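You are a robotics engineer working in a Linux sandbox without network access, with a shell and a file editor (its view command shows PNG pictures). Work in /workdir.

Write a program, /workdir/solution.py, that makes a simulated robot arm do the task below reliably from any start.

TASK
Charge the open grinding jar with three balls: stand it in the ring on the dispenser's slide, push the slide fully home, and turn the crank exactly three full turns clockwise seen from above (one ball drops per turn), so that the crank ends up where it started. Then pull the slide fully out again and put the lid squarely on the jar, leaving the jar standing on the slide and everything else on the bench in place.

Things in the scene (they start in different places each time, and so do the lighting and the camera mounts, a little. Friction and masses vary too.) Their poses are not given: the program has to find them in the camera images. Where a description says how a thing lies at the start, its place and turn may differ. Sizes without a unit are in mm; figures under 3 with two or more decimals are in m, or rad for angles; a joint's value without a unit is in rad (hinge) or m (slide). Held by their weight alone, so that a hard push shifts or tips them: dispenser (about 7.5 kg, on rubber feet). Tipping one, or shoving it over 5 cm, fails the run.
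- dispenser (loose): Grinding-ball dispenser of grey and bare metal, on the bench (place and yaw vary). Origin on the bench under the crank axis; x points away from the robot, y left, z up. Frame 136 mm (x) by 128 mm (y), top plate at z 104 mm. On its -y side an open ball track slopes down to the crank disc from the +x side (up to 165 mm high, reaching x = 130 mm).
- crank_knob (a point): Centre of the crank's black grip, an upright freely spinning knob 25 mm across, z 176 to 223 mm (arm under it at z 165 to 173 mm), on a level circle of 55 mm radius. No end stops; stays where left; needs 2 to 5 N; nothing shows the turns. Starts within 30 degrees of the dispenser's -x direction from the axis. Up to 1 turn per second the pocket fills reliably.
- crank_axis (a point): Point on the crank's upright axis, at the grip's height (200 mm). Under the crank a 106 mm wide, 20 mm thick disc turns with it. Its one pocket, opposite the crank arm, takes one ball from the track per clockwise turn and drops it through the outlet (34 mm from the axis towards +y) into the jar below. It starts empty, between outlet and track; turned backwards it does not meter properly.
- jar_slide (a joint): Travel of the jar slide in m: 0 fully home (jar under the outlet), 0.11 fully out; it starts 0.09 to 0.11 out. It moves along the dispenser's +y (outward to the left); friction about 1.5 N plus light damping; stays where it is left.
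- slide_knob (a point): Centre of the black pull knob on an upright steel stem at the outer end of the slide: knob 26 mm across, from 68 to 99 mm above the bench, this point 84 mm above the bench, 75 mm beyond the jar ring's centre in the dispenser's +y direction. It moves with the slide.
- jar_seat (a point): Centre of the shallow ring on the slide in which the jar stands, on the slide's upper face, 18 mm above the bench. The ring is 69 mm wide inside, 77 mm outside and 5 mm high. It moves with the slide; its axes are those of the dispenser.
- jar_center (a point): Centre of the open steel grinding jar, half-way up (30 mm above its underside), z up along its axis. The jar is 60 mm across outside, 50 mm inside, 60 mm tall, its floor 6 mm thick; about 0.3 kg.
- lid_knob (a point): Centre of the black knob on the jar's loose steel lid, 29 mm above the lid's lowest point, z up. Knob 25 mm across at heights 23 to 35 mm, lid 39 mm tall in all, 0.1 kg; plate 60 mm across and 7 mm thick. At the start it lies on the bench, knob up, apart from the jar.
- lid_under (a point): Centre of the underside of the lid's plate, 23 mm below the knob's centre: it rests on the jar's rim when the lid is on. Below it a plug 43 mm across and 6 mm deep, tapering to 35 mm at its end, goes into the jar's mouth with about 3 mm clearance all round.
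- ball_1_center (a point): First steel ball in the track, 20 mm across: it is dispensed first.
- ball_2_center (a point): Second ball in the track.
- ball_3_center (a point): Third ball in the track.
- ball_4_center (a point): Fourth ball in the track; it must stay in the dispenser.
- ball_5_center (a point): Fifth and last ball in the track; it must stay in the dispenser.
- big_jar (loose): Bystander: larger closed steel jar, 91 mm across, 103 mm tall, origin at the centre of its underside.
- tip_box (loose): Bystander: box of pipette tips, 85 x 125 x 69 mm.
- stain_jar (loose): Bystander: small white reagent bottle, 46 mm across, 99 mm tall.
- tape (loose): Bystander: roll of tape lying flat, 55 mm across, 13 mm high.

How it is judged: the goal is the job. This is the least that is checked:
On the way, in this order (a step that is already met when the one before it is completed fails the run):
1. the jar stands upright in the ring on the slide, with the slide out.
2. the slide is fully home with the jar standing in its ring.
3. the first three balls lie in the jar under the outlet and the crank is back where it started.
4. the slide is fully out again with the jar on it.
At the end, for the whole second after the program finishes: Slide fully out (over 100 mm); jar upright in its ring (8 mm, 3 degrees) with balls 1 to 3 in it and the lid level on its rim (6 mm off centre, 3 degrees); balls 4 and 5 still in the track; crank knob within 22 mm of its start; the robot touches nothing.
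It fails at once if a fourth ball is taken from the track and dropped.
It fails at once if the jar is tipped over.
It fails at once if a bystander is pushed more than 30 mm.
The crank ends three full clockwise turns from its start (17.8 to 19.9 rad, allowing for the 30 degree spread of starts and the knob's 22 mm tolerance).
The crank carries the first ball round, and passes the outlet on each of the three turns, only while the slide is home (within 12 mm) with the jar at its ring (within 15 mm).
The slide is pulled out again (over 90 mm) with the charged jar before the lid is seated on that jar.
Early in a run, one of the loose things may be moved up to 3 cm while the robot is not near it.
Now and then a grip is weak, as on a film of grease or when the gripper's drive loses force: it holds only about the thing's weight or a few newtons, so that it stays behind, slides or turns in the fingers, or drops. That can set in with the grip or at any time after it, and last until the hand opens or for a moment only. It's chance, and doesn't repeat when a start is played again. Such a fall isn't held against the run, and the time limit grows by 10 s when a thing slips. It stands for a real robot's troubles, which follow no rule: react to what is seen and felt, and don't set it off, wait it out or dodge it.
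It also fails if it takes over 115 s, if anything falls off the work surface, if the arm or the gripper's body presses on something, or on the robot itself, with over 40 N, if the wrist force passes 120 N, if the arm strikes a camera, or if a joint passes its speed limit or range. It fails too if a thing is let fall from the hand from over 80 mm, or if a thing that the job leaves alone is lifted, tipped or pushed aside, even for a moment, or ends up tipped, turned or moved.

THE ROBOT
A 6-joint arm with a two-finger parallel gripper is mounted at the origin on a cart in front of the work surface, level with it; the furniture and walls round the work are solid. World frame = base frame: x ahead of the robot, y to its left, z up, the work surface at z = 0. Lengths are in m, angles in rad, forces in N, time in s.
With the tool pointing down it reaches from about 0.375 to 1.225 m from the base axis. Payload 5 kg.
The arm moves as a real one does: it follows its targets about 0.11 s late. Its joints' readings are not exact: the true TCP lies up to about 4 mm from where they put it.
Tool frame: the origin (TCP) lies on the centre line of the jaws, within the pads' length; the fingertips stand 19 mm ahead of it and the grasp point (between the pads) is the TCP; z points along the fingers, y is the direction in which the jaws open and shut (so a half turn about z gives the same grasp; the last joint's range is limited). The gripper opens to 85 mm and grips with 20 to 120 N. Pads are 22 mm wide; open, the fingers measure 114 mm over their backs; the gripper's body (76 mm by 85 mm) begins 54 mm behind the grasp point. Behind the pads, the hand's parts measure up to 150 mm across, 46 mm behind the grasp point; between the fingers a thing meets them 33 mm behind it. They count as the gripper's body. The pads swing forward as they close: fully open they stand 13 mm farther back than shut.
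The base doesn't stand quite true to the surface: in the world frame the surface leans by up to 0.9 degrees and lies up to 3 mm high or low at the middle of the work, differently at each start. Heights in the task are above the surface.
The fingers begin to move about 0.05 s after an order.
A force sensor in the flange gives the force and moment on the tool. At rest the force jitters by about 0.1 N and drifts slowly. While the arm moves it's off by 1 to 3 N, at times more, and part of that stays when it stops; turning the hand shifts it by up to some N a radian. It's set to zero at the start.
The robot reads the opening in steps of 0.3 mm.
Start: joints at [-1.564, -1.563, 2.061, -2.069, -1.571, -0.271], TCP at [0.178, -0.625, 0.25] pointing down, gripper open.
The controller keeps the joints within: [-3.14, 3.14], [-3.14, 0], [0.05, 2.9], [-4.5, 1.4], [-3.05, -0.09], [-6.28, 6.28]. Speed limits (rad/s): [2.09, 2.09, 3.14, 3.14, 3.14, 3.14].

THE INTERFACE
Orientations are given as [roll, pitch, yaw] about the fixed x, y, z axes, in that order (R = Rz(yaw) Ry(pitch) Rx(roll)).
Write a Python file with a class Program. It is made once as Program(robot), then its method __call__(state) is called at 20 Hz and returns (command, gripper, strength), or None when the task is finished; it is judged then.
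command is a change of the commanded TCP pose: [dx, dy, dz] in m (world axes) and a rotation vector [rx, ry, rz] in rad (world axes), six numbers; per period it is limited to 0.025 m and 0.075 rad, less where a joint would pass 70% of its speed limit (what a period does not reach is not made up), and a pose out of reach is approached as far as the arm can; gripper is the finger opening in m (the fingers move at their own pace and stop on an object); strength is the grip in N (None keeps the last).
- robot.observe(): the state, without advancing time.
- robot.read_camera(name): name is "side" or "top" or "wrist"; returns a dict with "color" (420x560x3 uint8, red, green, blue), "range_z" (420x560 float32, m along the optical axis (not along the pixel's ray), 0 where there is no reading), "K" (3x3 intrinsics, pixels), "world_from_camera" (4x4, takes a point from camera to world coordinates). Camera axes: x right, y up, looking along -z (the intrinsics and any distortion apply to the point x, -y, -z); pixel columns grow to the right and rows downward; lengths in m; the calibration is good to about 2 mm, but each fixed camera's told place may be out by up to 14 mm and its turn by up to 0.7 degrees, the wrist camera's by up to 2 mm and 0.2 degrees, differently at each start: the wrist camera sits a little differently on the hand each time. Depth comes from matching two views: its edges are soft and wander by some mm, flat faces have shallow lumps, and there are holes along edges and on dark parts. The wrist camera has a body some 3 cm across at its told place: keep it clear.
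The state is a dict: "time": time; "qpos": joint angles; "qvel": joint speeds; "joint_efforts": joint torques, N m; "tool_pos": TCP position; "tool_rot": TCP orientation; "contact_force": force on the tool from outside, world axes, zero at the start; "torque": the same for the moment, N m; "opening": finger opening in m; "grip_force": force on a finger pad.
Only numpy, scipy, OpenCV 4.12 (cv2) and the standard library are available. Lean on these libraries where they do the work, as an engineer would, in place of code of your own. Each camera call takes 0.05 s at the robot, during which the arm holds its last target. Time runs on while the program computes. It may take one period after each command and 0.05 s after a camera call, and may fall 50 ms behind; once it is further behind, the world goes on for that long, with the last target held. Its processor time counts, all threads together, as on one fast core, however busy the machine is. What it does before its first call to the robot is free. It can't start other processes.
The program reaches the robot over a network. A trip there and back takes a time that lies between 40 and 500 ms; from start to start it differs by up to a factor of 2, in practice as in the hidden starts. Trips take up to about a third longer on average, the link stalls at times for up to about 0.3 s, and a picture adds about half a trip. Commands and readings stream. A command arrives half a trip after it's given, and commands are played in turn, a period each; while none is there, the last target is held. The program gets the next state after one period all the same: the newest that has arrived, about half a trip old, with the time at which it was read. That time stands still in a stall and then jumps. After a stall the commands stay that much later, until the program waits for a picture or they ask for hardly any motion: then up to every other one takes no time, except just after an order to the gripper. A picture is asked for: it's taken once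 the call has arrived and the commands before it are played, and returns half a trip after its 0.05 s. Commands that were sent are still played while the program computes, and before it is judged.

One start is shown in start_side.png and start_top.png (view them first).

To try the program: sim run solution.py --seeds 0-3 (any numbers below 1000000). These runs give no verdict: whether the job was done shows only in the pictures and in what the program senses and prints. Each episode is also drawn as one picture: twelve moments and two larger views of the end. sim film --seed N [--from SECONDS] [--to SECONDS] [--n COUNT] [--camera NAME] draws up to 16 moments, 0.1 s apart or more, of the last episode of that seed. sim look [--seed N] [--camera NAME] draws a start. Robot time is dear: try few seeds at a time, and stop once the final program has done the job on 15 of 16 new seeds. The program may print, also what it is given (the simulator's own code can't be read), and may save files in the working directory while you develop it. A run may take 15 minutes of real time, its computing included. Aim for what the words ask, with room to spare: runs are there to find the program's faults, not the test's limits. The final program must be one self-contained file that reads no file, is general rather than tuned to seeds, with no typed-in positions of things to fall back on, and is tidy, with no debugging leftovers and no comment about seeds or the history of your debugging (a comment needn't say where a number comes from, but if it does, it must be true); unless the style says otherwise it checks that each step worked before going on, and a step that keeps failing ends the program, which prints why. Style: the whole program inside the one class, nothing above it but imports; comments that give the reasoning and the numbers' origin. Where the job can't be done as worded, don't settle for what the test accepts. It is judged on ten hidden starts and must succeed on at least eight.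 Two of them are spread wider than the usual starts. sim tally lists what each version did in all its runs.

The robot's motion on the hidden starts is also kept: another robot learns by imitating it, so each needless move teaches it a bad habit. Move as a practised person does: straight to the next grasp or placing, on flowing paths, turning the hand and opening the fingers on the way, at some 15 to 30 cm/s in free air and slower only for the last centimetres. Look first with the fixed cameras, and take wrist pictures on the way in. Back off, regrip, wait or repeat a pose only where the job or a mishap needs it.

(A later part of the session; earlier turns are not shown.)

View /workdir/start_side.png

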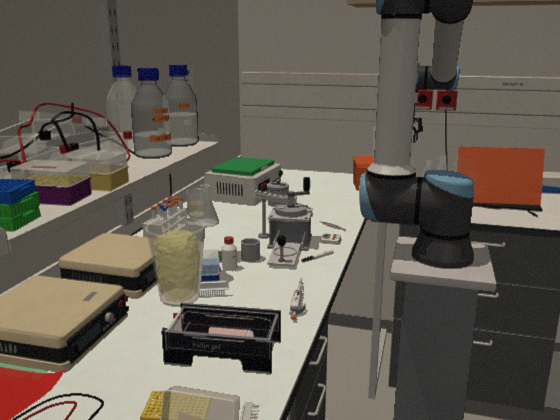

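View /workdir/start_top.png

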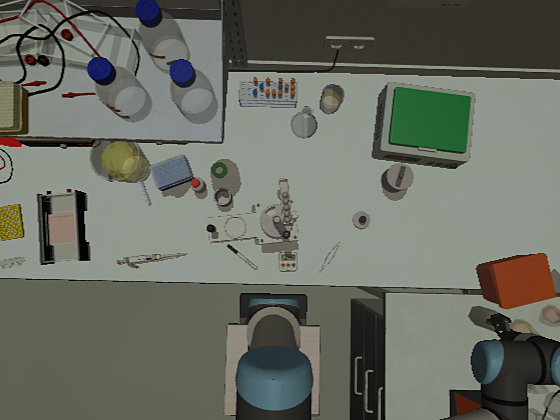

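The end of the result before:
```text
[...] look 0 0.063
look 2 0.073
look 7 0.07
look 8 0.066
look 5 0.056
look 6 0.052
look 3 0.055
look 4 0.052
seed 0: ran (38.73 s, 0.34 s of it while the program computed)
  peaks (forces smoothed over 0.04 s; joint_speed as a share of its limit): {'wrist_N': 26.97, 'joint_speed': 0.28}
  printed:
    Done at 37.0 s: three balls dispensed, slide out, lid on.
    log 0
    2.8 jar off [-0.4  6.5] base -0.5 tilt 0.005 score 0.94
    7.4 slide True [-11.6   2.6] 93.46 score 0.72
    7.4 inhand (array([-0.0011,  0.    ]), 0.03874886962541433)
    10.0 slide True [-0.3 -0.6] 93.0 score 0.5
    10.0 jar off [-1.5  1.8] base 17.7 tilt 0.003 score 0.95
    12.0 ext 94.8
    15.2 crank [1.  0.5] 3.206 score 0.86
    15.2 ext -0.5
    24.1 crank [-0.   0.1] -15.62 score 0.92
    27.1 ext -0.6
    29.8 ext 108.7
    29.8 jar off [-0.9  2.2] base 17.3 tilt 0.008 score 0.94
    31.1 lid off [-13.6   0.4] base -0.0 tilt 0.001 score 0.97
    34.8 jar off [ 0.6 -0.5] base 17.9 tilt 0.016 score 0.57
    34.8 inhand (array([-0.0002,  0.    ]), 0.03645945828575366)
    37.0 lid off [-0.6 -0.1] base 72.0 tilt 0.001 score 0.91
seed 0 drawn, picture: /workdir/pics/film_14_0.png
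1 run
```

View /workdir/pics/film_14_0.png

```bash
cd /workdir; cat > show.py <<'E'
import pickle,sys,numpy as np,cv2
log,pics,notes=pickle.load(open(f'logs/{sys.argv[1]}.pkl','rb'))
W=[f for n,i,w,f in pics if n=='wrist'][1:]
ims=[cv2.resize(f['color'][...,::-1],(420,315)) for f in W]
while len(ims)%4: ims.append(ims[0]*0)
cv2.imwrite('a.png',np.vstack([np.hstack(ims[i:i+4]) for i in range(0,len(ims),4)]))
if len(sys.argv)>2:
    a,b,k=float(sys.argv[2]),float(sys.argv[3]),int(sys.argv[4])
    np.set_printoptions(precision=1,suppress=True,linewidth=200)
    for e in log[::k]:
        s=e['st']
        if a<=s['time']<=b: print(f"{s['time']:.2f}",e['where'][-28:],e['pos']*1e3,(s['tool_pos'])*1e3,'F',s['contact_force']-e['tare'],f"{e['op']*1e3:.0f} {s['opening']*1e3:.1f} g{s['grip_force']:.0f}")
E
python3 show.py 0 3 25 2; python3 show.py 0 26 37 2 | grep -E "move_sl|grip|set_down|release"
```

View /workdir/a.png

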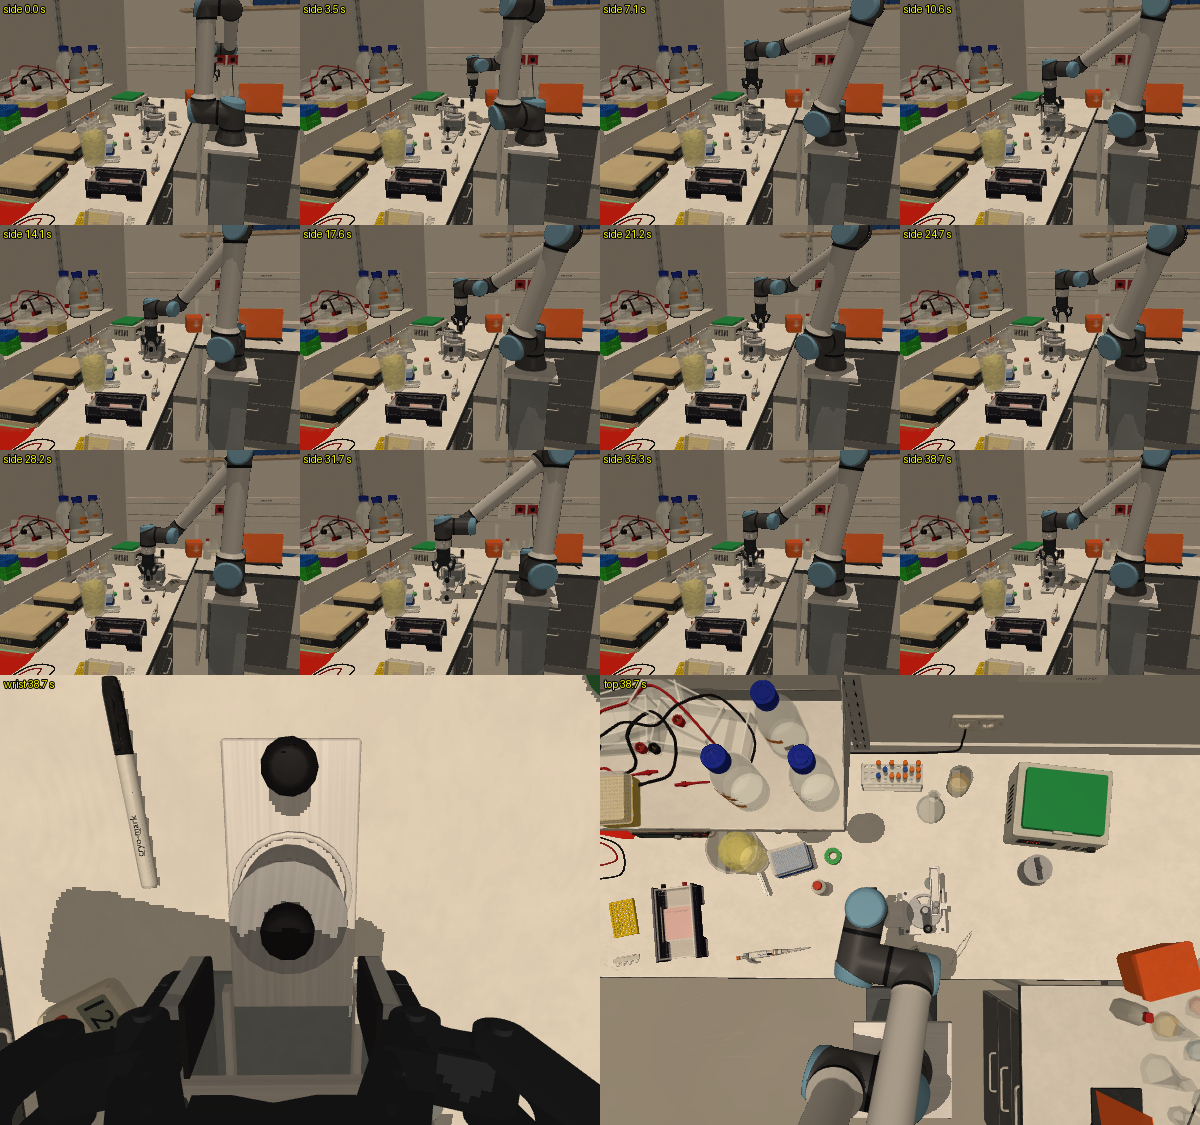

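```text
3.23 seat_jar/pick/reach/follow [ 432.5 -333.1  159.4] [ 432.5 -333.5  162.8] F [nan nan nan] 85 84.9 g0
3.32 seat_jar/pick/reach/follow [ 432.4 -332.1  149.2] [ 432.6 -333.5  162.8] F [nan nan nan] 85 84.9 g0
3.39 seat_jar/pick/reach/follow [ 432.2 -330.4  132.1] [ 432.6 -333.5  162.8] F [nan nan nan] 85 84.9 g0
3.52 seat_jar/pick/reach/follow [ 431.9 -328.2  108.3] [ 432.6 -333.4  161.5] F [nan nan nan] 85 84.9 g0
3.62 seat_jar/pick/reach/follow [ 431.7 -327.    82.9] [ 432.7 -333.1  157.2] F [nan nan nan] 85 85.1 g0
3.73 seat_jar/pick/reach/follow [ 431.7 -326.6   64.2] [ 432.6 -332.   145. ] F [nan nan nan] 85 85.1 g0
3.83 seat_jar/pick/reach/follow [ 431.7 -326.4   52.1] [ 432.4 -330.3  126.6] F [nan nan nan] 85 85.1 g0
3.92 seat_jar/pick/reach/follow [ 431.7 -326.3   44.8] [ 432.2 -328.4  102.5] F [nan nan nan] 85 84.9 g0
4.00 seat_jar/pick/reach/follow [ 431.7 -326.2   40.2] [ 431.8 -327.2   87. ] F [nan nan nan] 85 84.9 g0
4.12 seat_jar/pick/reach/follow [ 431.7 -326.2   37.8] [ 431.7 -326.7   65.7] F [nan nan nan] 85 84.9 g0
4.22 seat_jar/pick/grip [ 431.7 -326.2   37.2] [ 431.6 -326.4   53.4] F [0. 0. 0.] 0 84.9 g0
4.33 seat_jar/pick/grip [ 431.7 -326.2   37.2] [ 431.6 -326.2   45.5] F [-0.6  0.4 -0.2] 0 84.9 g0
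4.39 seat_jar/pick/grip [ 431.7 -326.2   37.2] [ 431.6 -326.2   42.1] F [-0.2  0.2 -0. ] 0 84.9 g0
4.53 seat_jar/pick/grip [ 431.7 -326.2   37.2] [ 431.6 -326.1   38. ] F [ 0.2  0.1 -0. ] 0 84.6 g0
4.62 seat_jar/pick/grip [ 431.7 -326.2   37.2] [ 431.6 -326.2   37.3] F [-0.1 -0.3  0.3] 0 72.9 g0
4.71 seat_jar/pick/grip [ 431.7 -326.2   37.2] [ 431.7 -326.2   37.2] F [-0.  -4.6  4.4] 0 60.9 g3
4.81 /carry_to_ring/travel/follow [ 431.7 -326.    40.6] [ 432.  -326.6   37.7] F [-0.8  1.2 11.3] 0 58.8 g51
4.92 /carry_to_ring/travel/follow [ 431.9 -325.2   50.7] [ 432.  -326.6   37.7] F [-0.4  1.7 11.4] 0 58.8 g51
5.03 /carry_to_ring/travel/follow [ 432.3 -322.7   67.4] [ 432.  -326.6   37.7] F [-0.8  1.5 11. ] 0 58.8 g51
5.12 /carry_to_ring/travel/follow [ 433.8 -315.    89.7] [ 431.9 -326.4   37.9] F [-0.9 -0.4 -3.7] 0 58.8 g54
5.22 /carry_to_ring/travel/follow [ 436.5 -301.4  113.5] [ 431.5 -325.6   41.3] F [ 0.8 -0.8 -4.2] 0 58.8 g54
5.33 /carry_to_ring/travel/follow [ 439.4 -286.2  136.2] [ 431.6 -324.7   51.1] F [-0.2 -0.4 -5.6] 0 58.8 g54
5.42 /carry_to_ring/travel/follow [ 442.4 -270.9  158.9] [ 432.3 -321.9   67.4] F [-0.7 -1.1 -4.9] 0 58.8 g54
5.52 /carry_to_ring/travel/follow [ 445.4 -255.5  181.6] [ 433.8 -315.1   87.1] F [-1.7 -3.2 -1.6] 0 58.8 g54
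5.63 /carry_to_ring/travel/follow [ 448.3 -240.2  204.2] [ 436.8 -300.5  114.1] F [-1.8 -0.9 -2.9] 0 58.8 g54
5.72 /carry_to_ring/travel/follow [ 451.3 -224.8  226.9] [ 439.2 -288.1  133.2] F [ 0.4 -3.8 -1.9] 0 58.8 g54
5.83 /carry_to_ring/travel/follow [ 454.3 -209.3  249.4] [ 442.4 -271.6  157.8] F [ 0.4 -3.9 -2.6] 0 58.8 g54
5.92 /carry_to_ring/travel/follow [ 457.7 -192.1  270.6] [ 445.2 -257.6  178.5] F [ 0.8 -3.8 -1.9] 0 58.8 g54
6.03 /carry_to_ring/travel/follow [ 461.6 -171.5  284.2] [ 448.4 -240.9  203. ] F [-0.1 -3.  -1.6] 0 58.8 g54
6.13 /carry_to_ring/travel/follow [ 466.7 -145.5  289.7] [ 451.6 -224.3  227.6] F [-1.3 -4.7 -2.9] 0 58.8 g54
6.22 /carry_to_ring/travel/follow [ 471.9 -118.5  291.2] [ 454.5 -209.9  248.1] F [-1.6 -7.1 -2.3] 0 58.8 g54
6.33 /carry_to_ring/travel/follow [477.1 -91.5 291.9] [ 458.  -192.4  268.5] F [-1.5 -7.5  0.3] 0 58.8 g54
6.42 /carry_to_ring/travel/follow [482.4 -64.5 292.3] [ 462.1 -171.6  282.3] F [-1.4 -7.5 -3. ] 0 58.8 g54
6.53 /carry_to_ring/travel/follow [487.6 -37.5 292.7] [ 466.9 -146.4  288.6] F [-0.8 -9.5 -2.4] 0 58.8 g54
6.62 /carry_to_ring/travel/follow [492.8 -10.6 291.7] [ 472.  -119.7  290.8] F [ 0.3 -8.4 -2.1] 0 58.8 g54
6.72 /carry_to_ring/travel/follow [497.   11.  285.9] [477.1 -92.7 291.6] F [ 2.9 -9.7 -1.5] 0 58.8 g54
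6.83 /carry_to_ring/travel/follow [499.7  25.  272.5] [482.4 -65.7 292.1] F [  4.  -10.7  -2.3] 0 58.8 g54
6.90 /carry_to_ring/travel/follow [501.7  35.2 249.3] [486.3 -45.4 292.3] F [  1.8 -10.8   0.1] 0 58.8 g54
6.99 /carry_to_ring/travel/follow [503.2  43.  224.1] [491.1 -21.  291.8] F [  4.6 -11.1  -1.2] 0 58.8 g54
7.12 /carry_to_ring/travel/follow [504.3  48.8 204.7] [496.5   7.1 285.8] F [ 4.2 -9.5 -0.1] 0 58.8 g54
7.22 /carry_to_ring/travel/follow [505.1  52.6 191.7] [499.5  22.4 272.9] F [  4.6 -10.1  -0.8] 0 58.8 g54
7.32 /carry_to_ring/travel/follow [505.4  54.5 185.3] [501.8  33.4 251.6] F [  6.3 -10.8  -1.5] 0 58.8 g54
7.43 o_ring/set_down/reach/follow [505.3  55.  183.5] [503.2  42.8 223.8] F [  5.5 -10.7  -3.1] 0 58.8 g54
7.92 o_ring/set_down/reach/follow [504.1  56.6 177. ] [505.3  54.8 184.2] F [  6.3 -12.   -2. ] 0 58.8 g54
7.99 o_ring/set_down/reach/follow [501.6  60.  163.8] [505.3  54.8 184.2] F [  6.3 -12.5  -2.4] 0 58.8 g54
8.12 o_ring/set_down/reach/follow [497.9  64.9 144. ] [505.3  54.9 183.8] F [  6.1 -12.2  -1.6] 0 58.8 g54
8.19 o_ring/set_down/reach/follow [494.3  69.7 118.2] [505.   55.3 182.2] F [  6.3 -12.   -1.3] 0 58.8 g54
8.31 o_ring/set_down/reach/follow [493.6  70.6  95.8] [503.8  57.1 175. ] F [  6.2 -13.   -1. ] 0 58.8 g54
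8.42 o_ring/set_down/reach/follow [493.6  70.7  80.3] [501.2  60.8 160.3] F [  6.1 -12.8  -0.4] 0 58.8 g54
8.49 o_ring/set_down/reach/follow [493.5  70.8  70.8] [498.7  64.3 145.5] F [  5.9 -11.8  -0.3] 0 58.8 g54
8.62 o_ring/set_down/reach/follow [493.5  70.8  64.9] [494.8  69.2 115.3] F [  6.1 -13.8  -3.8] 0 58.8 g54
8.69 o_ring/set_down/reach/follow [493.5  70.9  61.4] [493.8  70.3  99.1] F [  5.9 -12.5  -3.5] 0 58.8 g54
8.82 o_ring/set_down/reach/follow [493.5  70.9  59.9] [493.2  70.8  79.7] F [  6.  -11.7  -4.4] 0 58.8 g54
8.92 seat_jar/release/wait [493.5  70.9  59.9] [493.2  70.8  70.4] F [  5.8 -12.3  -2.3] 85 58.8 g54
9.02 seat_jar/release/wait [493.5  70.9  59.9] [493.2  70.9  64.6] F [  6.  -12.4  -2.2] 85 58.8 g54
9.11 seat_jar/follow [493.5  70.8  60.8] [493.2  70.9  61.6] F [  5.7 -12.6  -2.6] 85 58.8 g54
9.22 seat_jar/follow [493.6  70.4  67.3] [493.3  70.9  60.1] F [  6.2 -12.8   0.5] 85 66.9 g0
9.31 seat_jar/follow [493.7  69.5  80.4] [493.4  70.9  59.9] F [  6.3 -12.7   0.6] 85 79.2 g0
9.42 seat_jar/follow [493.9  68.3 100. ] [493.4  70.9  60. ] F [  6.3 -12.3   0.2] 85 84.9 g0
9.45 seat_jar/follow [494.2  66.6 125.7] [493.4  70.8  60.3] F [  6.3 -12.2  -0. ] 85 84.9 g0
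9.62 seat_jar/follow [494.5  65.2 148.6] [493.4  70.2  70.5] F [  7.6 -12.2  -0.4] 85 84.9 g0
9.68 seat_jar/follow [494.7  64.1 164.9] [493.6  69.8  75.8] F [  7.  -13.3  -0.2] 85 84.9 g0
9.81 seat_jar/follow [494.8  63.5 174.8] [493.7  68.5  96.6] F [  6.  -12.6  -1.7] 85 84.9 g0
9.92 seat_jar/follow [494.8  63.3 178. ] [494.4  66.8 122.2] F [  6.  -11.3  -1.4] 85 84.9 g0
10.39 home/move_slide/reach/follow [494.6  66.2 176.6] [495.   63.2 177.9] F [  6.4 -12.1  -0.9] 50 84.9 g0
10.51 home/move_slide/reach/follow [494.   75.  172.1] [494.9  63.2 178.1] F [  6.4 -12.   -0.3] 50 84.9 g0
10.62 home/move_slide/reach/follow [493.1  89.8 164.8] [494.8  63.3 178.1] F [  6.3 -12.3  -0.1] 50 84.9 g0
10.68 home/move_slide/reach/follow [491.7 110.3 154.5] [494.8  63.8 177.8] F [  6.8 -12.7   0.5] 50 78.3 g0
10.82 home/move_slide/reach/follow [490.4 129.9 144. ] [494.5  70.2 174.6] F [  6.1 -14.8   0.4] 50 58.5 g0
10.90 home/move_slide/reach/follow [489.6 140.7 132.6] [494.1  77.8 170.9] F [  7.4 -14.1   0.4] 50 50.3 g0
11.02 home/move_slide/reach/follow [489.3 143.6 116.7] [493.   96.2 161.7] F [  7.3 -12.3   0.6] 50 50.0 g0
11.10 home/move_slide/reach/follow [489.2 143.9 105.2] [491.9 109.8 154.7] F [  6.3 -14.1  -0.5] 50 50.0 g0
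11.22 home/move_slide/reach/follow [489.2 144.   98.1] [490.7 128.3 144.2] F [  4.8 -10.6  -1.3] 50 50.0 g0
11.32 home/move_slide/reach/follow [489.1 144.1  93.8] [490.  138.8 132.3] F [  5.3 -12.4   0.9] 50 50.0 g0
11.42 home/move_slide/reach/follow [489.1 144.1  91.5] [489.5 142.8 117.9] F [  6.1 -13.5  -1.7] 50 50.0 g0
11.49 h_slide_home/move_slide/grip [489.1 144.1  90.9] [489.3 143.6 108.9] F [0. 0. 0.] 0 50.0 g0
11.62 h_slide_home/move_slide/grip [489.1 144.1  90.9] [489.1 144.   98.9] F [-0.3 -0.5  0.7] 0 50.0 g0
11.72 h_slide_home/move_slide/grip [489.1 144.1  90.9] [489.1 144.   94. ] F [ 0.3 -0.1  0.5] 0 50.0 g0
11.81 h_slide_home/move_slide/grip [489.1 144.1  90.9] [489.  144.1  91.9] F [-0.1  0.1 -0.1] 0 50.0 g0
11.89 h_slide_home/move_slide/grip [489.1 144.1  90.9] [489.  144.1  91.1] F [ 0.5 -0.1 -0.2] 0 40.5 g0
12.02 slide_home/move_slide/follow [489.2 143.2  90.8] [489.4 144.1  91. ] F [1.7 1.  0.7] 0 24.5 g29
12.12 slide_home/move_slide/follow [489.5 136.8  90.8] [489.4 144.1  91. ] F [2.  1.1 0.8] 0 24.5 g29
12.22 slide_home/move_slide/follow [490.2 124.1  90.6] [489.4 144.1  91. ] F [1.4 1.3 0.9] 0 24.5 g29
12.32 slide_home/move_slide/follow [490.9 109.7  90.4] [489.4 144.   91. ] F [1.6 2.5 1.1] 0 24.5 g29
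12.42 slide_home/move_slide/follow [491.7  95.3  90.2] [489.5 142.4  91. ] F [1.1 4.1 0.6] 0 24.5 g29
12.51 slide_home/move_slide/follow [492.4  80.8  90. ] [489.8 136.7  91. ] F [2.1 5.6 0.5] 0 24.5 g29
12.58 slide_home/move_slide/follow [493.1  67.4  89.9] [490.3 128.5  90.9] F [2.6 4.3 1.1] 0 24.5 g29
12.69 slide_home/move_slide/follow [493.6  58.6  89.7] [491.2 113.8  90.8] F [2.6 2.8 1.5] 0 24.5 g29
12.82 slide_home/move_slide/follow [493.9  53.2  89.7] [492.3  95.9  90.6] F [3.8 2.7 1.1] 0 24.5 g30
12.90 slide_home/move_slide/follow [494.1  49.9  89.6] [493.   83.9  90.5] F [5.2 3.2 0.9] 0 24.5 g30
13.02 slide_home/move_slide/follow [494.1  48.4  89.6] [493.9  68.7  90.4] F [7.7 1.1 0.4] 0 24.5 g30
13.11 slide_home/move_slide/settle [494.1  48.4  89.6] [494.4  60.2  90.3] F [ 8.1  3.1 -0. ] 0 24.5 g30
13.22 slide_home/move_slide/settle [494.1  48.4  89.6] [494.8  53.8  90.3] F [8.7 2.3 0.1] 0 24.5 g30
13.32 slide_home/move_slide/settle [494.1  48.4  89.6] [495.   50.3  90.3] F [ 9.5  1.9 -0.6] 0 24.5 g30
13.40 slide_home/move_slide/settle [494.1  48.4  89.6] [495.1  49.   90.3] F [ 8.  11.2  3.1] 0 24.5 g30
13.52 home/move_slide/release/wait [494.1  48.4  89.6] [495.1  48.9  90.2] F [ 7.8 15.1  4.9] 50 24.5 g30
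13.61 home/move_slide/release/wait [494.1  48.4  89.6] [495.1  48.9  90.2] F [ 8.1 15.1  4.6] 50 24.5 g30
13.72 push_slide_home/follow [494.1  48.4  90.5] [495.1  48.9  90.2] F [ 7.8 14.8  4.3] 50 24.5 g30
13.82 push_slide_home/follow [494.1  48.4  97.4] [494.4  48.5  89.8] F [-0.7  0.4  0. ] 50 32.9 g0
13.92 push_slide_home/follow [494.1  48.4 111.1] [494.1  48.4  89.6] F [-0.9  0.9  0.3] 50 47.9 g0
14.00 push_slide_home/follow [494.1  48.4 131.7] [494.1  48.4  89.6] F [-0.3  1.1  0.3] 50 50.0 g0
14.09 push_slide_home/follow [494.1  48.4 158.4] [494.   48.4  90.5] F [-0.9  0.9 -0.3] 50 50.0 g0
14.22 push_slide_home/follow [494.1  48.4 186.1] [493.9  48.5  98.1] F [-0.   0.2 -1.6] 50 50.0 g0
14.30 push_slide_home/follow [493.9  48.  213.8] [493.9  48.5 108.8] F [-0.1  1.1 -1.2] 50 50.0 g0
14.42 push_slide_home/follow [492.8  45.2 238.7] [494.1  48.4 131.7] F [ 0.2  0.4 -1.6] 50 50.0 g0
14.53 push_slide_home/follow [489.4  37.2 254.9] [494.4  48.3 159.6] F [0.1 1.  0.3] 50 50.0 g0
14.61 push_slide_home/follow [483.1  22.  263.3] [494.5  48.3 182.5] F [-0.1 -0.3  0.3] 50 50.0 g0
14.72 push_slide_home/follow [473.4  -1.1 266.2] [494.3  47.6 212.2] F [-0.3 -0.4  0.2] 50 50.0 g0
14.82 push_slide_home/follow [463.1 -25.7 266.6] [493.   44.3 236.4] F [-0.7  1.9  1.7] 50 50.0 g0
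14.92 push_slide_home/follow [455.1 -44.7 266.6] [489.6  36.2 253. ] F [ 0.1  0.7 -0.2] 50 50.0 g0
15.03 push_slide_home/follow [449.8 -57.4 266.6] [482.5  19.4 262.6] F [-0.4  1.1 -0. ] 50 50.0 g0
15.12 push_slide_home/follow [447.2 -63.6 266.6] [473.1  -3.  265.8] F [-1.   1.5  0.4] 50 50.0 g0
15.18 turn_crank/reach/follow [446.9 -64.5 265.8] [467.3 -16.7 266.4] F [-0.2  1.8  0.1] 50 50.0 g0
15.71 turn_crank/reach/follow [447.1 -64.6 259.4] [446.9 -64.5 266.7] F [0.4 1.1 0.2] 50 50.0 g0
15.80 turn_crank/reach/follow [447.2 -64.7 246.5] [446.9 -64.5 266.6] F [ 0.1  0.9 -0.2] 50 50.0 g0
15.91 turn_crank/reach/follow [447.2 -64.5 230.1] [446.9 -64.5 266.5] F [0.1 1.4 0. ] 50 50.0 g0
16.02 turn_crank/reach/follow [447.1 -64.4 219. ] [447.1 -64.7 263.1] F [ 0.1 -0.2  1.5] 50 50.0 g0
16.12 turn_crank/reach/follow [447.1 -64.3 212.2] [447.3 -64.8 255.2] F [0.3 0.5 1.7] 50 50.0 g0
16.22 turn_crank/reach/follow [447.1 -64.2 208. ] [447.4 -64.7 241.2] F [ 0.1 -0.2 -0.2] 50 50.0 g0
16.27 turn_crank/reach/follow [447.  -64.2 205.7] [447.2 -64.6 233.4] F [ 0.  -0.3 -0.1] 50 50.0 g0
16.40 turn_crank/grip [447.  -64.2 205.1] [447.1 -64.4 220.1] F [0. 0. 0.] 0 50.0 g0
16.52 turn_crank/grip [447.  -64.2 205.1] [447.  -64.3 212. ] F [0.5 1.  0.2] 0 50.0 g0
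16.62 turn_crank/grip [447.  -64.2 205.1] [447.  -64.2 207.9] F [ 0.2 -0.1 -0.3] 0 50.0 g0
16.71 turn_crank/grip [447.  -64.2 205.1] [447.  -64.2 206.2] F [0.2 0.3 0.1] 0 50.0 g0
16.82 turn_crank/grip [447.  -64.2 205.1] [447.  -64.2 205.2] F [ 0.2 -0.1 -0.1] 0 39.2 g0
16.91 turn_crank/grip [447.  -64.2 205.1] [447.  -64.2 205.1] F [ 2.8 -0.4  0.7] 0 25.6 g2
17.00 turn_crank/circle [446.7 -60.7 205.1] [447.3 -64.2 205.3] F [4.  0.4 0.2] 0 23.9 g30
17.11 turn_crank/circle [447.2 -50.1 205.3] [447.3 -64.2 205.3] F [3.8 0.6 0.3] 0 23.9 g30
17.23 turn_crank/circle [452.4 -34.2 205.4] [447.3 -64.3 205.3] F [4.  0.2 0.1] 0 23.9 g30
17.32 turn_crank/circle [463.  -20.2 205.6] [447.3 -64.  205.3] F [ 4.4 -1.9 -1.1] 0 23.9 g30
17.43 turn_crank/circle [477.4 -10.2 205.6] [447.1 -60.3 205.3] F [ 3.7 -3.3 -2.5] 0 23.9 g30
17.52 turn_crank/circle [494.2  -5.  205.6] [447.7 -51.7 205.4] F [ 1.4 -2.7 -2. ] 0 23.9 g30
17.60 turn_crank/circle [511.8  -5.4 205.5] [450.9 -40.  205.4] F [-5.3 -1.   1.9] 0 23.9 g31
17.69 turn_crank/circle [528.4 -11.1 205.3] [458.4 -26.8 205.5] F [-10.9   4.    7.6] 0 23.9 g31
17.82 turn_crank/circle [542.4 -21.7 205. ] [475.8 -11.9 205.7] F [-7.3  8.8  8.6] 0 23.9 g31
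17.90 turn_crank/circle [552.4 -36.1 204.7] [487.8  -7.1 205.7] F [-5.5 11.8  7. ] 0 23.9 g31
18.02 turn_crank/circle [557.5 -52.9 204.5] [508.   -5.6 205.7] F [-2.9 11.3  4.8] 0 23.9 g31
18.11 turn_crank/circle [557.2 -70.5 204.2] [523.5  -9.6 205.7] F [0.5 9.2 4.6] 0 23.9 g31
18.19 turn_crank/circle [551.5 -87.1 204. ] [536.  -17.  205.6] F [0.5 4.4 4.6] 0 23.9 g31
18.29 turn_crank/circle [ 540.9 -101.1  203.9] [547.9 -29.7 205.4] F [1.4 2.8 7.8] 0 23.9 g31
18.38 turn_crank/circle [ 526.5 -111.1  203.9] [554.4 -42.7 205.3] F [-2.   2.3 12.1] 0 23.9 g31
18.51 turn_crank/circle [ 509.6 -116.3  203.9] [557.1 -65.6 205. ] F [-10.7   3.5  18.2] 0 23.9 g32
18.62 turn_crank/circle [ 492.1 -115.9  204. ] [552.3 -83.5 204.8] F [-13.1   9.5  22.3] 0 23.9 g32
18.72 turn_crank/circle [ 475.5 -110.2  204.2] [542.8 -97.7 204.6] F [-10.1  12.8  21.1] 0 23.9 g32
18.80 turn_crank/circle [461.5 -99.6 204.5] [ 531.8 -106.8  204.5] F [-6.5 15.4 18.4] 0 23.9 g32
18.92 turn_crank/circle [451.4 -85.2 204.7] [ 513.3 -114.3  204.5] F [ 0.4 13.9 12.3] 0 23.9 g31
19.02 turn_crank/circle [446.3 -68.4 205. ] [ 496.2 -115.   204.5] F [ 3.9 11.1  6.8] 0 23.9 g31
19.12 turn_crank/circle [446.7 -50.8 205.3] [ 479.6 -110.4  204.7] F [5.8 8.4 4.3] 0 23.9 g30
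19.20 turn_crank/circle [452.4 -34.2 205.4] [ 467.5 -102.8  204.8] F [7.6 5.7 1.1] 0 23.9 g30
19.30 turn_crank/circle [463.  -20.2 205.6] [456.  -90.  204.9] F [ 6.5  1.9 -2.4] 0 23.9 g30
19.42 turn_crank/circle [477.4 -10.2 205.6] [448.5 -71.7 205.2] F [ 3.7 -2.  -1.8] 0 23.9 g30
19.50 turn_crank/circle [494.2  -5.  205.6] [447.3 -57.4 205.3] F [-1.7 -2.6  1.5] 0 23.9 g30
19.61 turn_crank/circle [511.8  -5.4 205.5] [451.3 -39.4 205.4] F [-7.1  0.8  4.1] 0 23.9 g31
19.68 turn_crank/circle [528.4 -11.1 205.3] [456.7 -29.2 205.5] F [-10.    3.2   6.2] 0 23.9 g31
19.82 turn_crank/circle [542.4 -21.7 205. ] [474.5 -12.7 205.6] F [-9.2  7.9  9. ] 0 23.9 g31
19.92 turn_crank/circle [552.4 -36.1 204.7] [490.7  -6.4 205.7] F [-5.2  9.8  7.4] 0 23.9 g31
19.99 turn_crank/circle [557.5 -52.9 204.5] [503.6  -5.3 205.7] F [-1.7 10.8  6.3] 0 23.9 g31
20.11 turn_crank/circle [557.2 -70.5 204.2] [523.5  -9.6 205.7] F [2.4 7.4 4.9] 0 23.9 g31
20.23 turn_crank/circle [551.5 -87.1 204. ] [540.4 -20.8 205.5] F [0.5 5.2 5.5] 0 23.9 g31
20.31 turn_crank/circle [ 540.9 -101.1  203.9] [549.5 -32.2 205.4] F [0.2 3.6 7.2] 0 23.9 g31
20.43 turn_crank/circle [ 526.5 -111.1  203.9] [556.6 -51.1 205.1] F [-5.3  1.7 12.9] 0 23.9 g32
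20.52 turn_crank/circle [ 509.6 -116.3  203.9] [556.8 -68.4 205. ] F [-11.4   2.6  19.7] 0 23.9 g32
20.62 turn_crank/circle [ 492.1 -115.9  204. ] [552.3 -83.5 204.8] F [-11.6   8.1  21.4] 0 23.9 g33
20.72 turn_crank/circle [ 475.5 -110.2  204.2] [542.8 -97.7 204.6] F [-10.7  11.8  19.6] 0 23.9 g32
20.80 turn_crank/circle [461.5 -99.6 204.5] [ 531.8 -106.8  204.5] F [-6.7 13.2 18.1] 0 23.9 g32
20.92 turn_crank/circle [451.4 -85.2 204.7] [ 513.3 -114.3  204.5] F [-1.4 12.8 11.1] 0 23.9 g31
21.02 turn_crank/circle [446.3 -68.4 205. ] [ 496.2 -115.   204.5] F [ 3.2 11.6  7.7] 0 23.9 g31
21.12 turn_crank/circle [446.7 -50.8 205.3] [ 479.6 -110.4  204.7] F [7.8 9.5 2.8] 0 23.9 g31
21.22 turn_crank/circle [452.4 -34.2 205.4] [ 465.3 -100.9  204.8] F [10.3  4.5  0.2] 0 23.9 g30
21.32 turn_crank/circle [463.  -20.2 205.6] [453.8 -86.3 205. ] F [ 7.8  0.5 -2.9] 0 23.9 g30
21.42 turn_crank/circle [477.4 -10.2 205.6] [448.5 -71.7 205.2] F [ 3.7 -0.8 -0.7] 0 23.9 g30
21.49 turn_crank/circle [494.2  -5.  205.6] [447.2 -58.9 205.3] F [-2.2 -2.9  0.4] 0 23.9 g30
21.62 turn_crank/circle [511.8  -5.4 205.5] [451.8 -38.  205.4] F [-8.   0.9  5.5] 0 23.9 g31
21.70 turn_crank/circle [528.4 -11.1 205.3] [459.3 -25.8 205.5] F [-10.8   3.5   8.2] 0 23.9 g31
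21.81 turn_crank/circle [542.4 -21.7 205. ] [473.3 -13.4 205.6] F [-8.2  8.9  8.2] 0 23.9 g31
21.92 turn_crank/circle [552.4 -36.1 204.7] [490.7  -6.5 205.7] F [-5.1 11.4  9. ] 0 23.9 g31
22.02 turn_crank/circle [557.5 -52.9 204.5] [508.   -5.6 205.7] F [-1.2 11.3  5.4] 0 23.9 g31
22.11 turn_crank/circle [557.2 -70.5 204.2] [523.5  -9.6 205.7] F [1.6 8.4 5.3] 0 23.9 g31
22.15 turn_crank/circle [551.5 -87.1 204. ] [530.  -12.9 205.6] F [1.5 7.9 4. ] 0 23.9 g31
22.15 turn_crank/circle [ 540.9 -101.1  203.9] [530.  -12.9 205.6] F [1.5 7.9 4. ] 0 23.9 g31
22.42 turn_crank/circle [ 526.5 -111.1  203.9] [556.1 -47.6 205.2] F [-10.5  -3.2  14.4] 0 23.9 g32
22.50 turn_crank/circle [ 509.6 -116.3  203.9] [557.2 -52.5 205.1] F [-17.3   1.   21.8] 0 23.9 g33
22.62 turn_crank/circle [ 492.1 -115.9  204. ] [557.3 -65.2 205. ] F [-15.2   3.6  21.2] 0 23.9 g32
22.69 turn_crank/circle [ 475.5 -110.2  204.2] [554.9 -77.  204.9] F [-13.3   6.2  22.7] 0 23.9 g33
22.79 turn_crank/circle [461.5 -99.6 204.5] [547.3 -92.2 204.7] F [-11.3  10.8  21.5] 0 23.9 g33
22.90 turn_crank/circle [451.4 -85.2 204.7] [ 534.2 -105.2  204.5] F [-7.4 14.8 19. ] 0 23.9 g32
23.01 turn_crank/circle [447.7 -71.8 205. ] [ 517.5 -113.3  204.5] F [-3.1 14.9 13.5] 0 23.9 g32
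23.11 turn_crank/circle [447.1 -65.4 205. ] [ 500.5 -115.3  204.5] F [ 1.8 12.7  8.9] 0 23.9 g31
23.22 turn_crank/circle/wait [447.  -64.2 205.1] [ 482.3 -111.5  204.6] F [6.1 9.5 4.1] 0 23.9 g31
23.28 turn_crank/release/wait [447.  -64.2 205.1] [ 472.1 -106.2  204.7] F [7.1 6.5 1.3] 50 23.9 g31
23.38 turn_crank/release/wait [447.  -64.2 205.1] [460.3 -95.8 204.9] F [ 8.7  4.2 -1.7] 50 23.9 g30
23.51 turn_crank/release/wait [447.  -64.2 205.1] [450.2 -77.9 205.1] F [ 3.7  1.5 -0.8] 50 23.9 g30
23.62 turn_crank/follow [447.  -64.2 208.5] [447.8 -68.3 205.2] F [ 3.7 -0.5 -1. ] 50 23.9 g30
23.70 turn_crank/follow [447.  -64.2 218.7] [447.4 -65.3 205.3] F [ 3.6 -0.9 -0.3] 50 23.9 g30
23.81 turn_crank/follow [447.  -64.2 235.4] [447.1 -64.3 205.1] F [-0.1 -0.6  0.1] 50 38.4 g0
23.91 turn_crank/follow [447.  -64.2 249. ] [447.  -64.2 205.1] F [ 0.4 -1.   0.1] 50 49.8 g0
24.02 turn_crank/follow [447.  -64.2 255.8] [447.  -64.2 205.8] F [-0.4 -0.3 -1.2] 50 50.0 g0
24.06 _out/move_slide/reach/follow [447.4 -63.4 256.7] [446.9 -64.1 207. ] F [-0.2 -0.4 -2. ] 50 50.0 g0
24.78 _out/move_slide/reach/follow [450.  -57.2 256.7] [447.1 -64.2 256.7] F [-0.8 -0.1 -0.4] 50 50.0 g0
24.90 _out/move_slide/reach/follow [455.4 -44.8 256.7] [447.  -64.2 256.7] F [-0.2 -0.2 -0.4] 50 50.0 g0
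24.98 _out/move_slide/reach/follow [463.3 -26.3 256.7] [447.1 -64.  256.7] F [-0.6 -0.7 -0.2] 50 50.0 g0
26.07 _out/move_slide/reach/follow [495.2  49.3 105. ] [495.   48.9 203.3] F [-0.1 -0.7 -0.7] 50 50.0 g0
26.20 _out/move_slide/reach/follow [495.2  49.3  97.8] [496.1  48.8 191.9] F [-0.7 -1.3  1.1] 50 50.0 g0
26.26 _out/move_slide/reach/follow [495.2  49.3  93.3] [496.1  48.8 178.6] F [-0.2 -0.6  1.1] 50 50.0 g0
26.40 _out/move_slide/reach/follow [495.2  49.3  90.9] [495.6  49.  142.7] F [ 1.3 -2.1 -0. ] 50 50.0 g0
26.48 ll_slide_out/move_slide/grip [495.2  49.3  90.3] [495.3  49.1 127. ] F [0. 0. 0.] 0 50.0 g0
26.59 ll_slide_out/move_slide/grip [495.2  49.3  90.3] [495.1  49.2 109.8] F [-0.5  0.1  0.7] 0 50.0 g0
26.70 ll_slide_out/move_slide/grip [495.2  49.3  90.3] [495.1  49.3 100.1] F [-0.1  0.4 -0.1] 0 50.0 g0
26.80 ll_slide_out/move_slide/grip [495.2  49.3  90.3] [495.1  49.3  94.8] F [-0.2 -0.2  0.3] 0 50.0 g0
26.90 ll_slide_out/move_slide/grip [495.2  49.3  90.3] [495.1  49.3  91.7] F [ 0.1 -0.1  0. ] 0 50.0 g0
26.92 ll_slide_out/move_slide/grip [495.2  49.3  90.3] [495.1  49.3  91.4] F [ 0.2  0.1 -0. ] 0 50.0 g0
26.92 ll_slide_out/move_slide/grip [495.2  49.3  90.3] [495.1  49.3  91.4] F [ 0.1  0.  -0. ] 0 50.0 g0
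27.18 _slide_out/move_slide/follow [495.   52.6  90.4] [495.4  49.3  90.5] F [0.7 1.  2.5] 0 24.5 g29
27.30 _slide_out/move_slide/follow [494.5  62.5  90.5] [495.4  49.3  90.5] F [0.8 1.  2.5] 0 24.5 g29
27.38 _slide_out/move_slide/follow [493.8  76.9  90.7] [495.4  49.3  90.5] F [0.5 1.1 2.5] 0 24.5 g29
27.49 _slide_out/move_slide/follow [493.   91.4  90.9] [495.4  49.3  90.5] F [1.  1.3 2.6] 0 24.5 g29
27.60 _slide_out/move_slide/follow [492.2 105.9  91.1] [495.4  50.   90.5] F [ 0.6 -2.5  1.4] 0 24.5 g29
27.68 _slide_out/move_slide/follow [491.5 120.5  91.4] [495.2  53.4  90.5] F [-0.4 -3.9  0.1] 0 24.5 g29
27.80 _slide_out/move_slide/follow [490.7 135.   91.6] [494.5  65.   90.6] F [-0.9 -2.5  1.7] 0 24.5 g29
27.88 _slide_out/move_slide/follow [490.1 146.4  91.7] [493.8  76.3  90.7] F [-2.2 -3.4  0.8] 0 24.5 g29
27.99 _slide_out/move_slide/follow [489.7 153.5  91.8] [492.9  91.9  90.8] F [-2.8 -2.6  0.8] 0 24.5 g29
28.10 _slide_out/move_slide/follow [489.5 157.8  91.9] [491.9 107.6  91. ] F [-2.8 -3.1  0.8] 0 24.5 g29
28.19 _slide_out/move_slide/follow [489.4 160.1  91.9] [491.1 121.   91.1] F [-4.6 -3.4  0.3] 0 24.5 g29
28.28 _slide_out/move_slide/settle [489.4 160.7  91.9] [490.3 133.9  91.2] F [-5.4 -1.9 -0.4] 0 24.5 g29
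28.40 _slide_out/move_slide/settle [489.4 160.7  91.9] [489.6 146.6  91.4] F [-4.9 -2.1 -0.4] 0 24.5 g29
28.42 _slide_out/move_slide/settle [489.4 160.7  91.9] [489.5 147.9  91.4] F [-5.8 -1.8 -0.2] 0 24.5 g29
28.42 _slide_out/move_slide/settle [489.4 160.7  91.9] [489.5 147.9  91.4] F [-5.8 -1.8 -0.2] 0 24.5 g29
28.68 _slide_out/move_slide/settle [489.4 160.7  91.9] [488.8 159.3  91.5] F [ -2.2 -18.9  -6. ] 0 24.5 g30
28.79 _out/move_slide/release/wait [489.4 160.7  91.9] [488.8 159.5  91.4] F [ -1.8 -25.3  -6.6] 50 24.5 g30
28.88 _out/move_slide/release/wait [489.4 160.7  91.9] [488.8 159.5  91.4] F [ -2.1 -25.8  -6.7] 50 24.5 g30
28.98 _out/move_slide/release/wait [489.4 160.7  91.9] [488.8 159.5  91.4] F [ -2.1 -25.6  -6.4] 50 24.5 g30
32.64 put_lid_on/pick/grip [454.7 288.1  40.9] [455.3 287.9  79.9] F [0. 0. 0.] 0 50.0 g0
32.77 put_lid_on/pick/grip [454.7 288.1  40.9] [454.8 287.9  60.7] F [0.4 0.3 0.1] 0 50.0 g0
32.88 put_lid_on/pick/grip [454.7 288.1  40.9] [454.6 288.   50.3] F [ 0.1 -0.2 -0.2] 0 50.0 g0
32.97 put_lid_on/pick/grip [454.7 288.1  40.9] [454.7 288.   45.8] F [-0.  -0.  -0.1] 0 50.0 g0
33.08 put_lid_on/pick/grip [454.7 288.1  40.9] [454.6 288.1  42.1] F [0.1 0.3 0.3] 0 50.0 g0
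33.19 put_lid_on/pick/grip [454.7 288.1  40.9] [454.7 288.1  41. ] F [ 0.4 -0.   0.3] 0 38.1 g0
33.27 put_lid_on/pick/grip [454.7 288.1  40.9] [454.7 288.1  40.9] F [ 0.1 -0.3 -0.2] 0 26.7 g0
35.33 lid_on/set_down/reach/follow [493.1  63.  165.3] [493.1  60.7 167.4] F [-4.3  1.  -1.4] 0 22.6 g49
35.45 lid_on/set_down/reach/follow [492.8  70.5 158.5] [493.2  60.5 167.4] F [-4.2  1.1 -1.4] 0 22.6 g49
35.55 lid_on/set_down/reach/follow [492.3  80.8 145.7] [493.2  60.5 167.4] F [-4.1  0.9 -1.2] 0 22.6 g49
35.64 lid_on/set_down/reach/follow [492.1  84.5 131.4] [493.2  61.5 166.6] F [-3.4  0.3 -1.1] 0 22.6 g49
35.72 lid_on/set_down/reach/follow [492.   85.  122.2] [493.2  64.2 164.2] F [-4.2  0.3 -0.8] 0 22.6 g49
35.83 lid_on/set_down/reach/follow [491.9  85.1 116.5] [492.9  70.9 157.9] F [-3.7  0.6 -0.6] 0 22.6 g49
35.94 lid_on/set_down/reach/follow [491.9  85.2 113.1] [492.5  80.  144.5] F [-3.9  1.8 -0.5] 0 22.6 g49
36.06 lid_on/set_down/reach/follow [491.9  85.2 111.6] [492.   84.1 129.9] F [-3.5  1.7 -0.9] 0 22.6 g49
36.11 put_lid_on/release/wait [491.9  85.2 111.6] [491.9  84.7 125.1] F [-4.4  0.7 -1.5] 50 22.6 g49
36.25 put_lid_on/release/wait [491.9  85.2 111.6] [491.7  85.1 116.3] F [-4.   0.8 -1.7] 50 22.6 g49
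```

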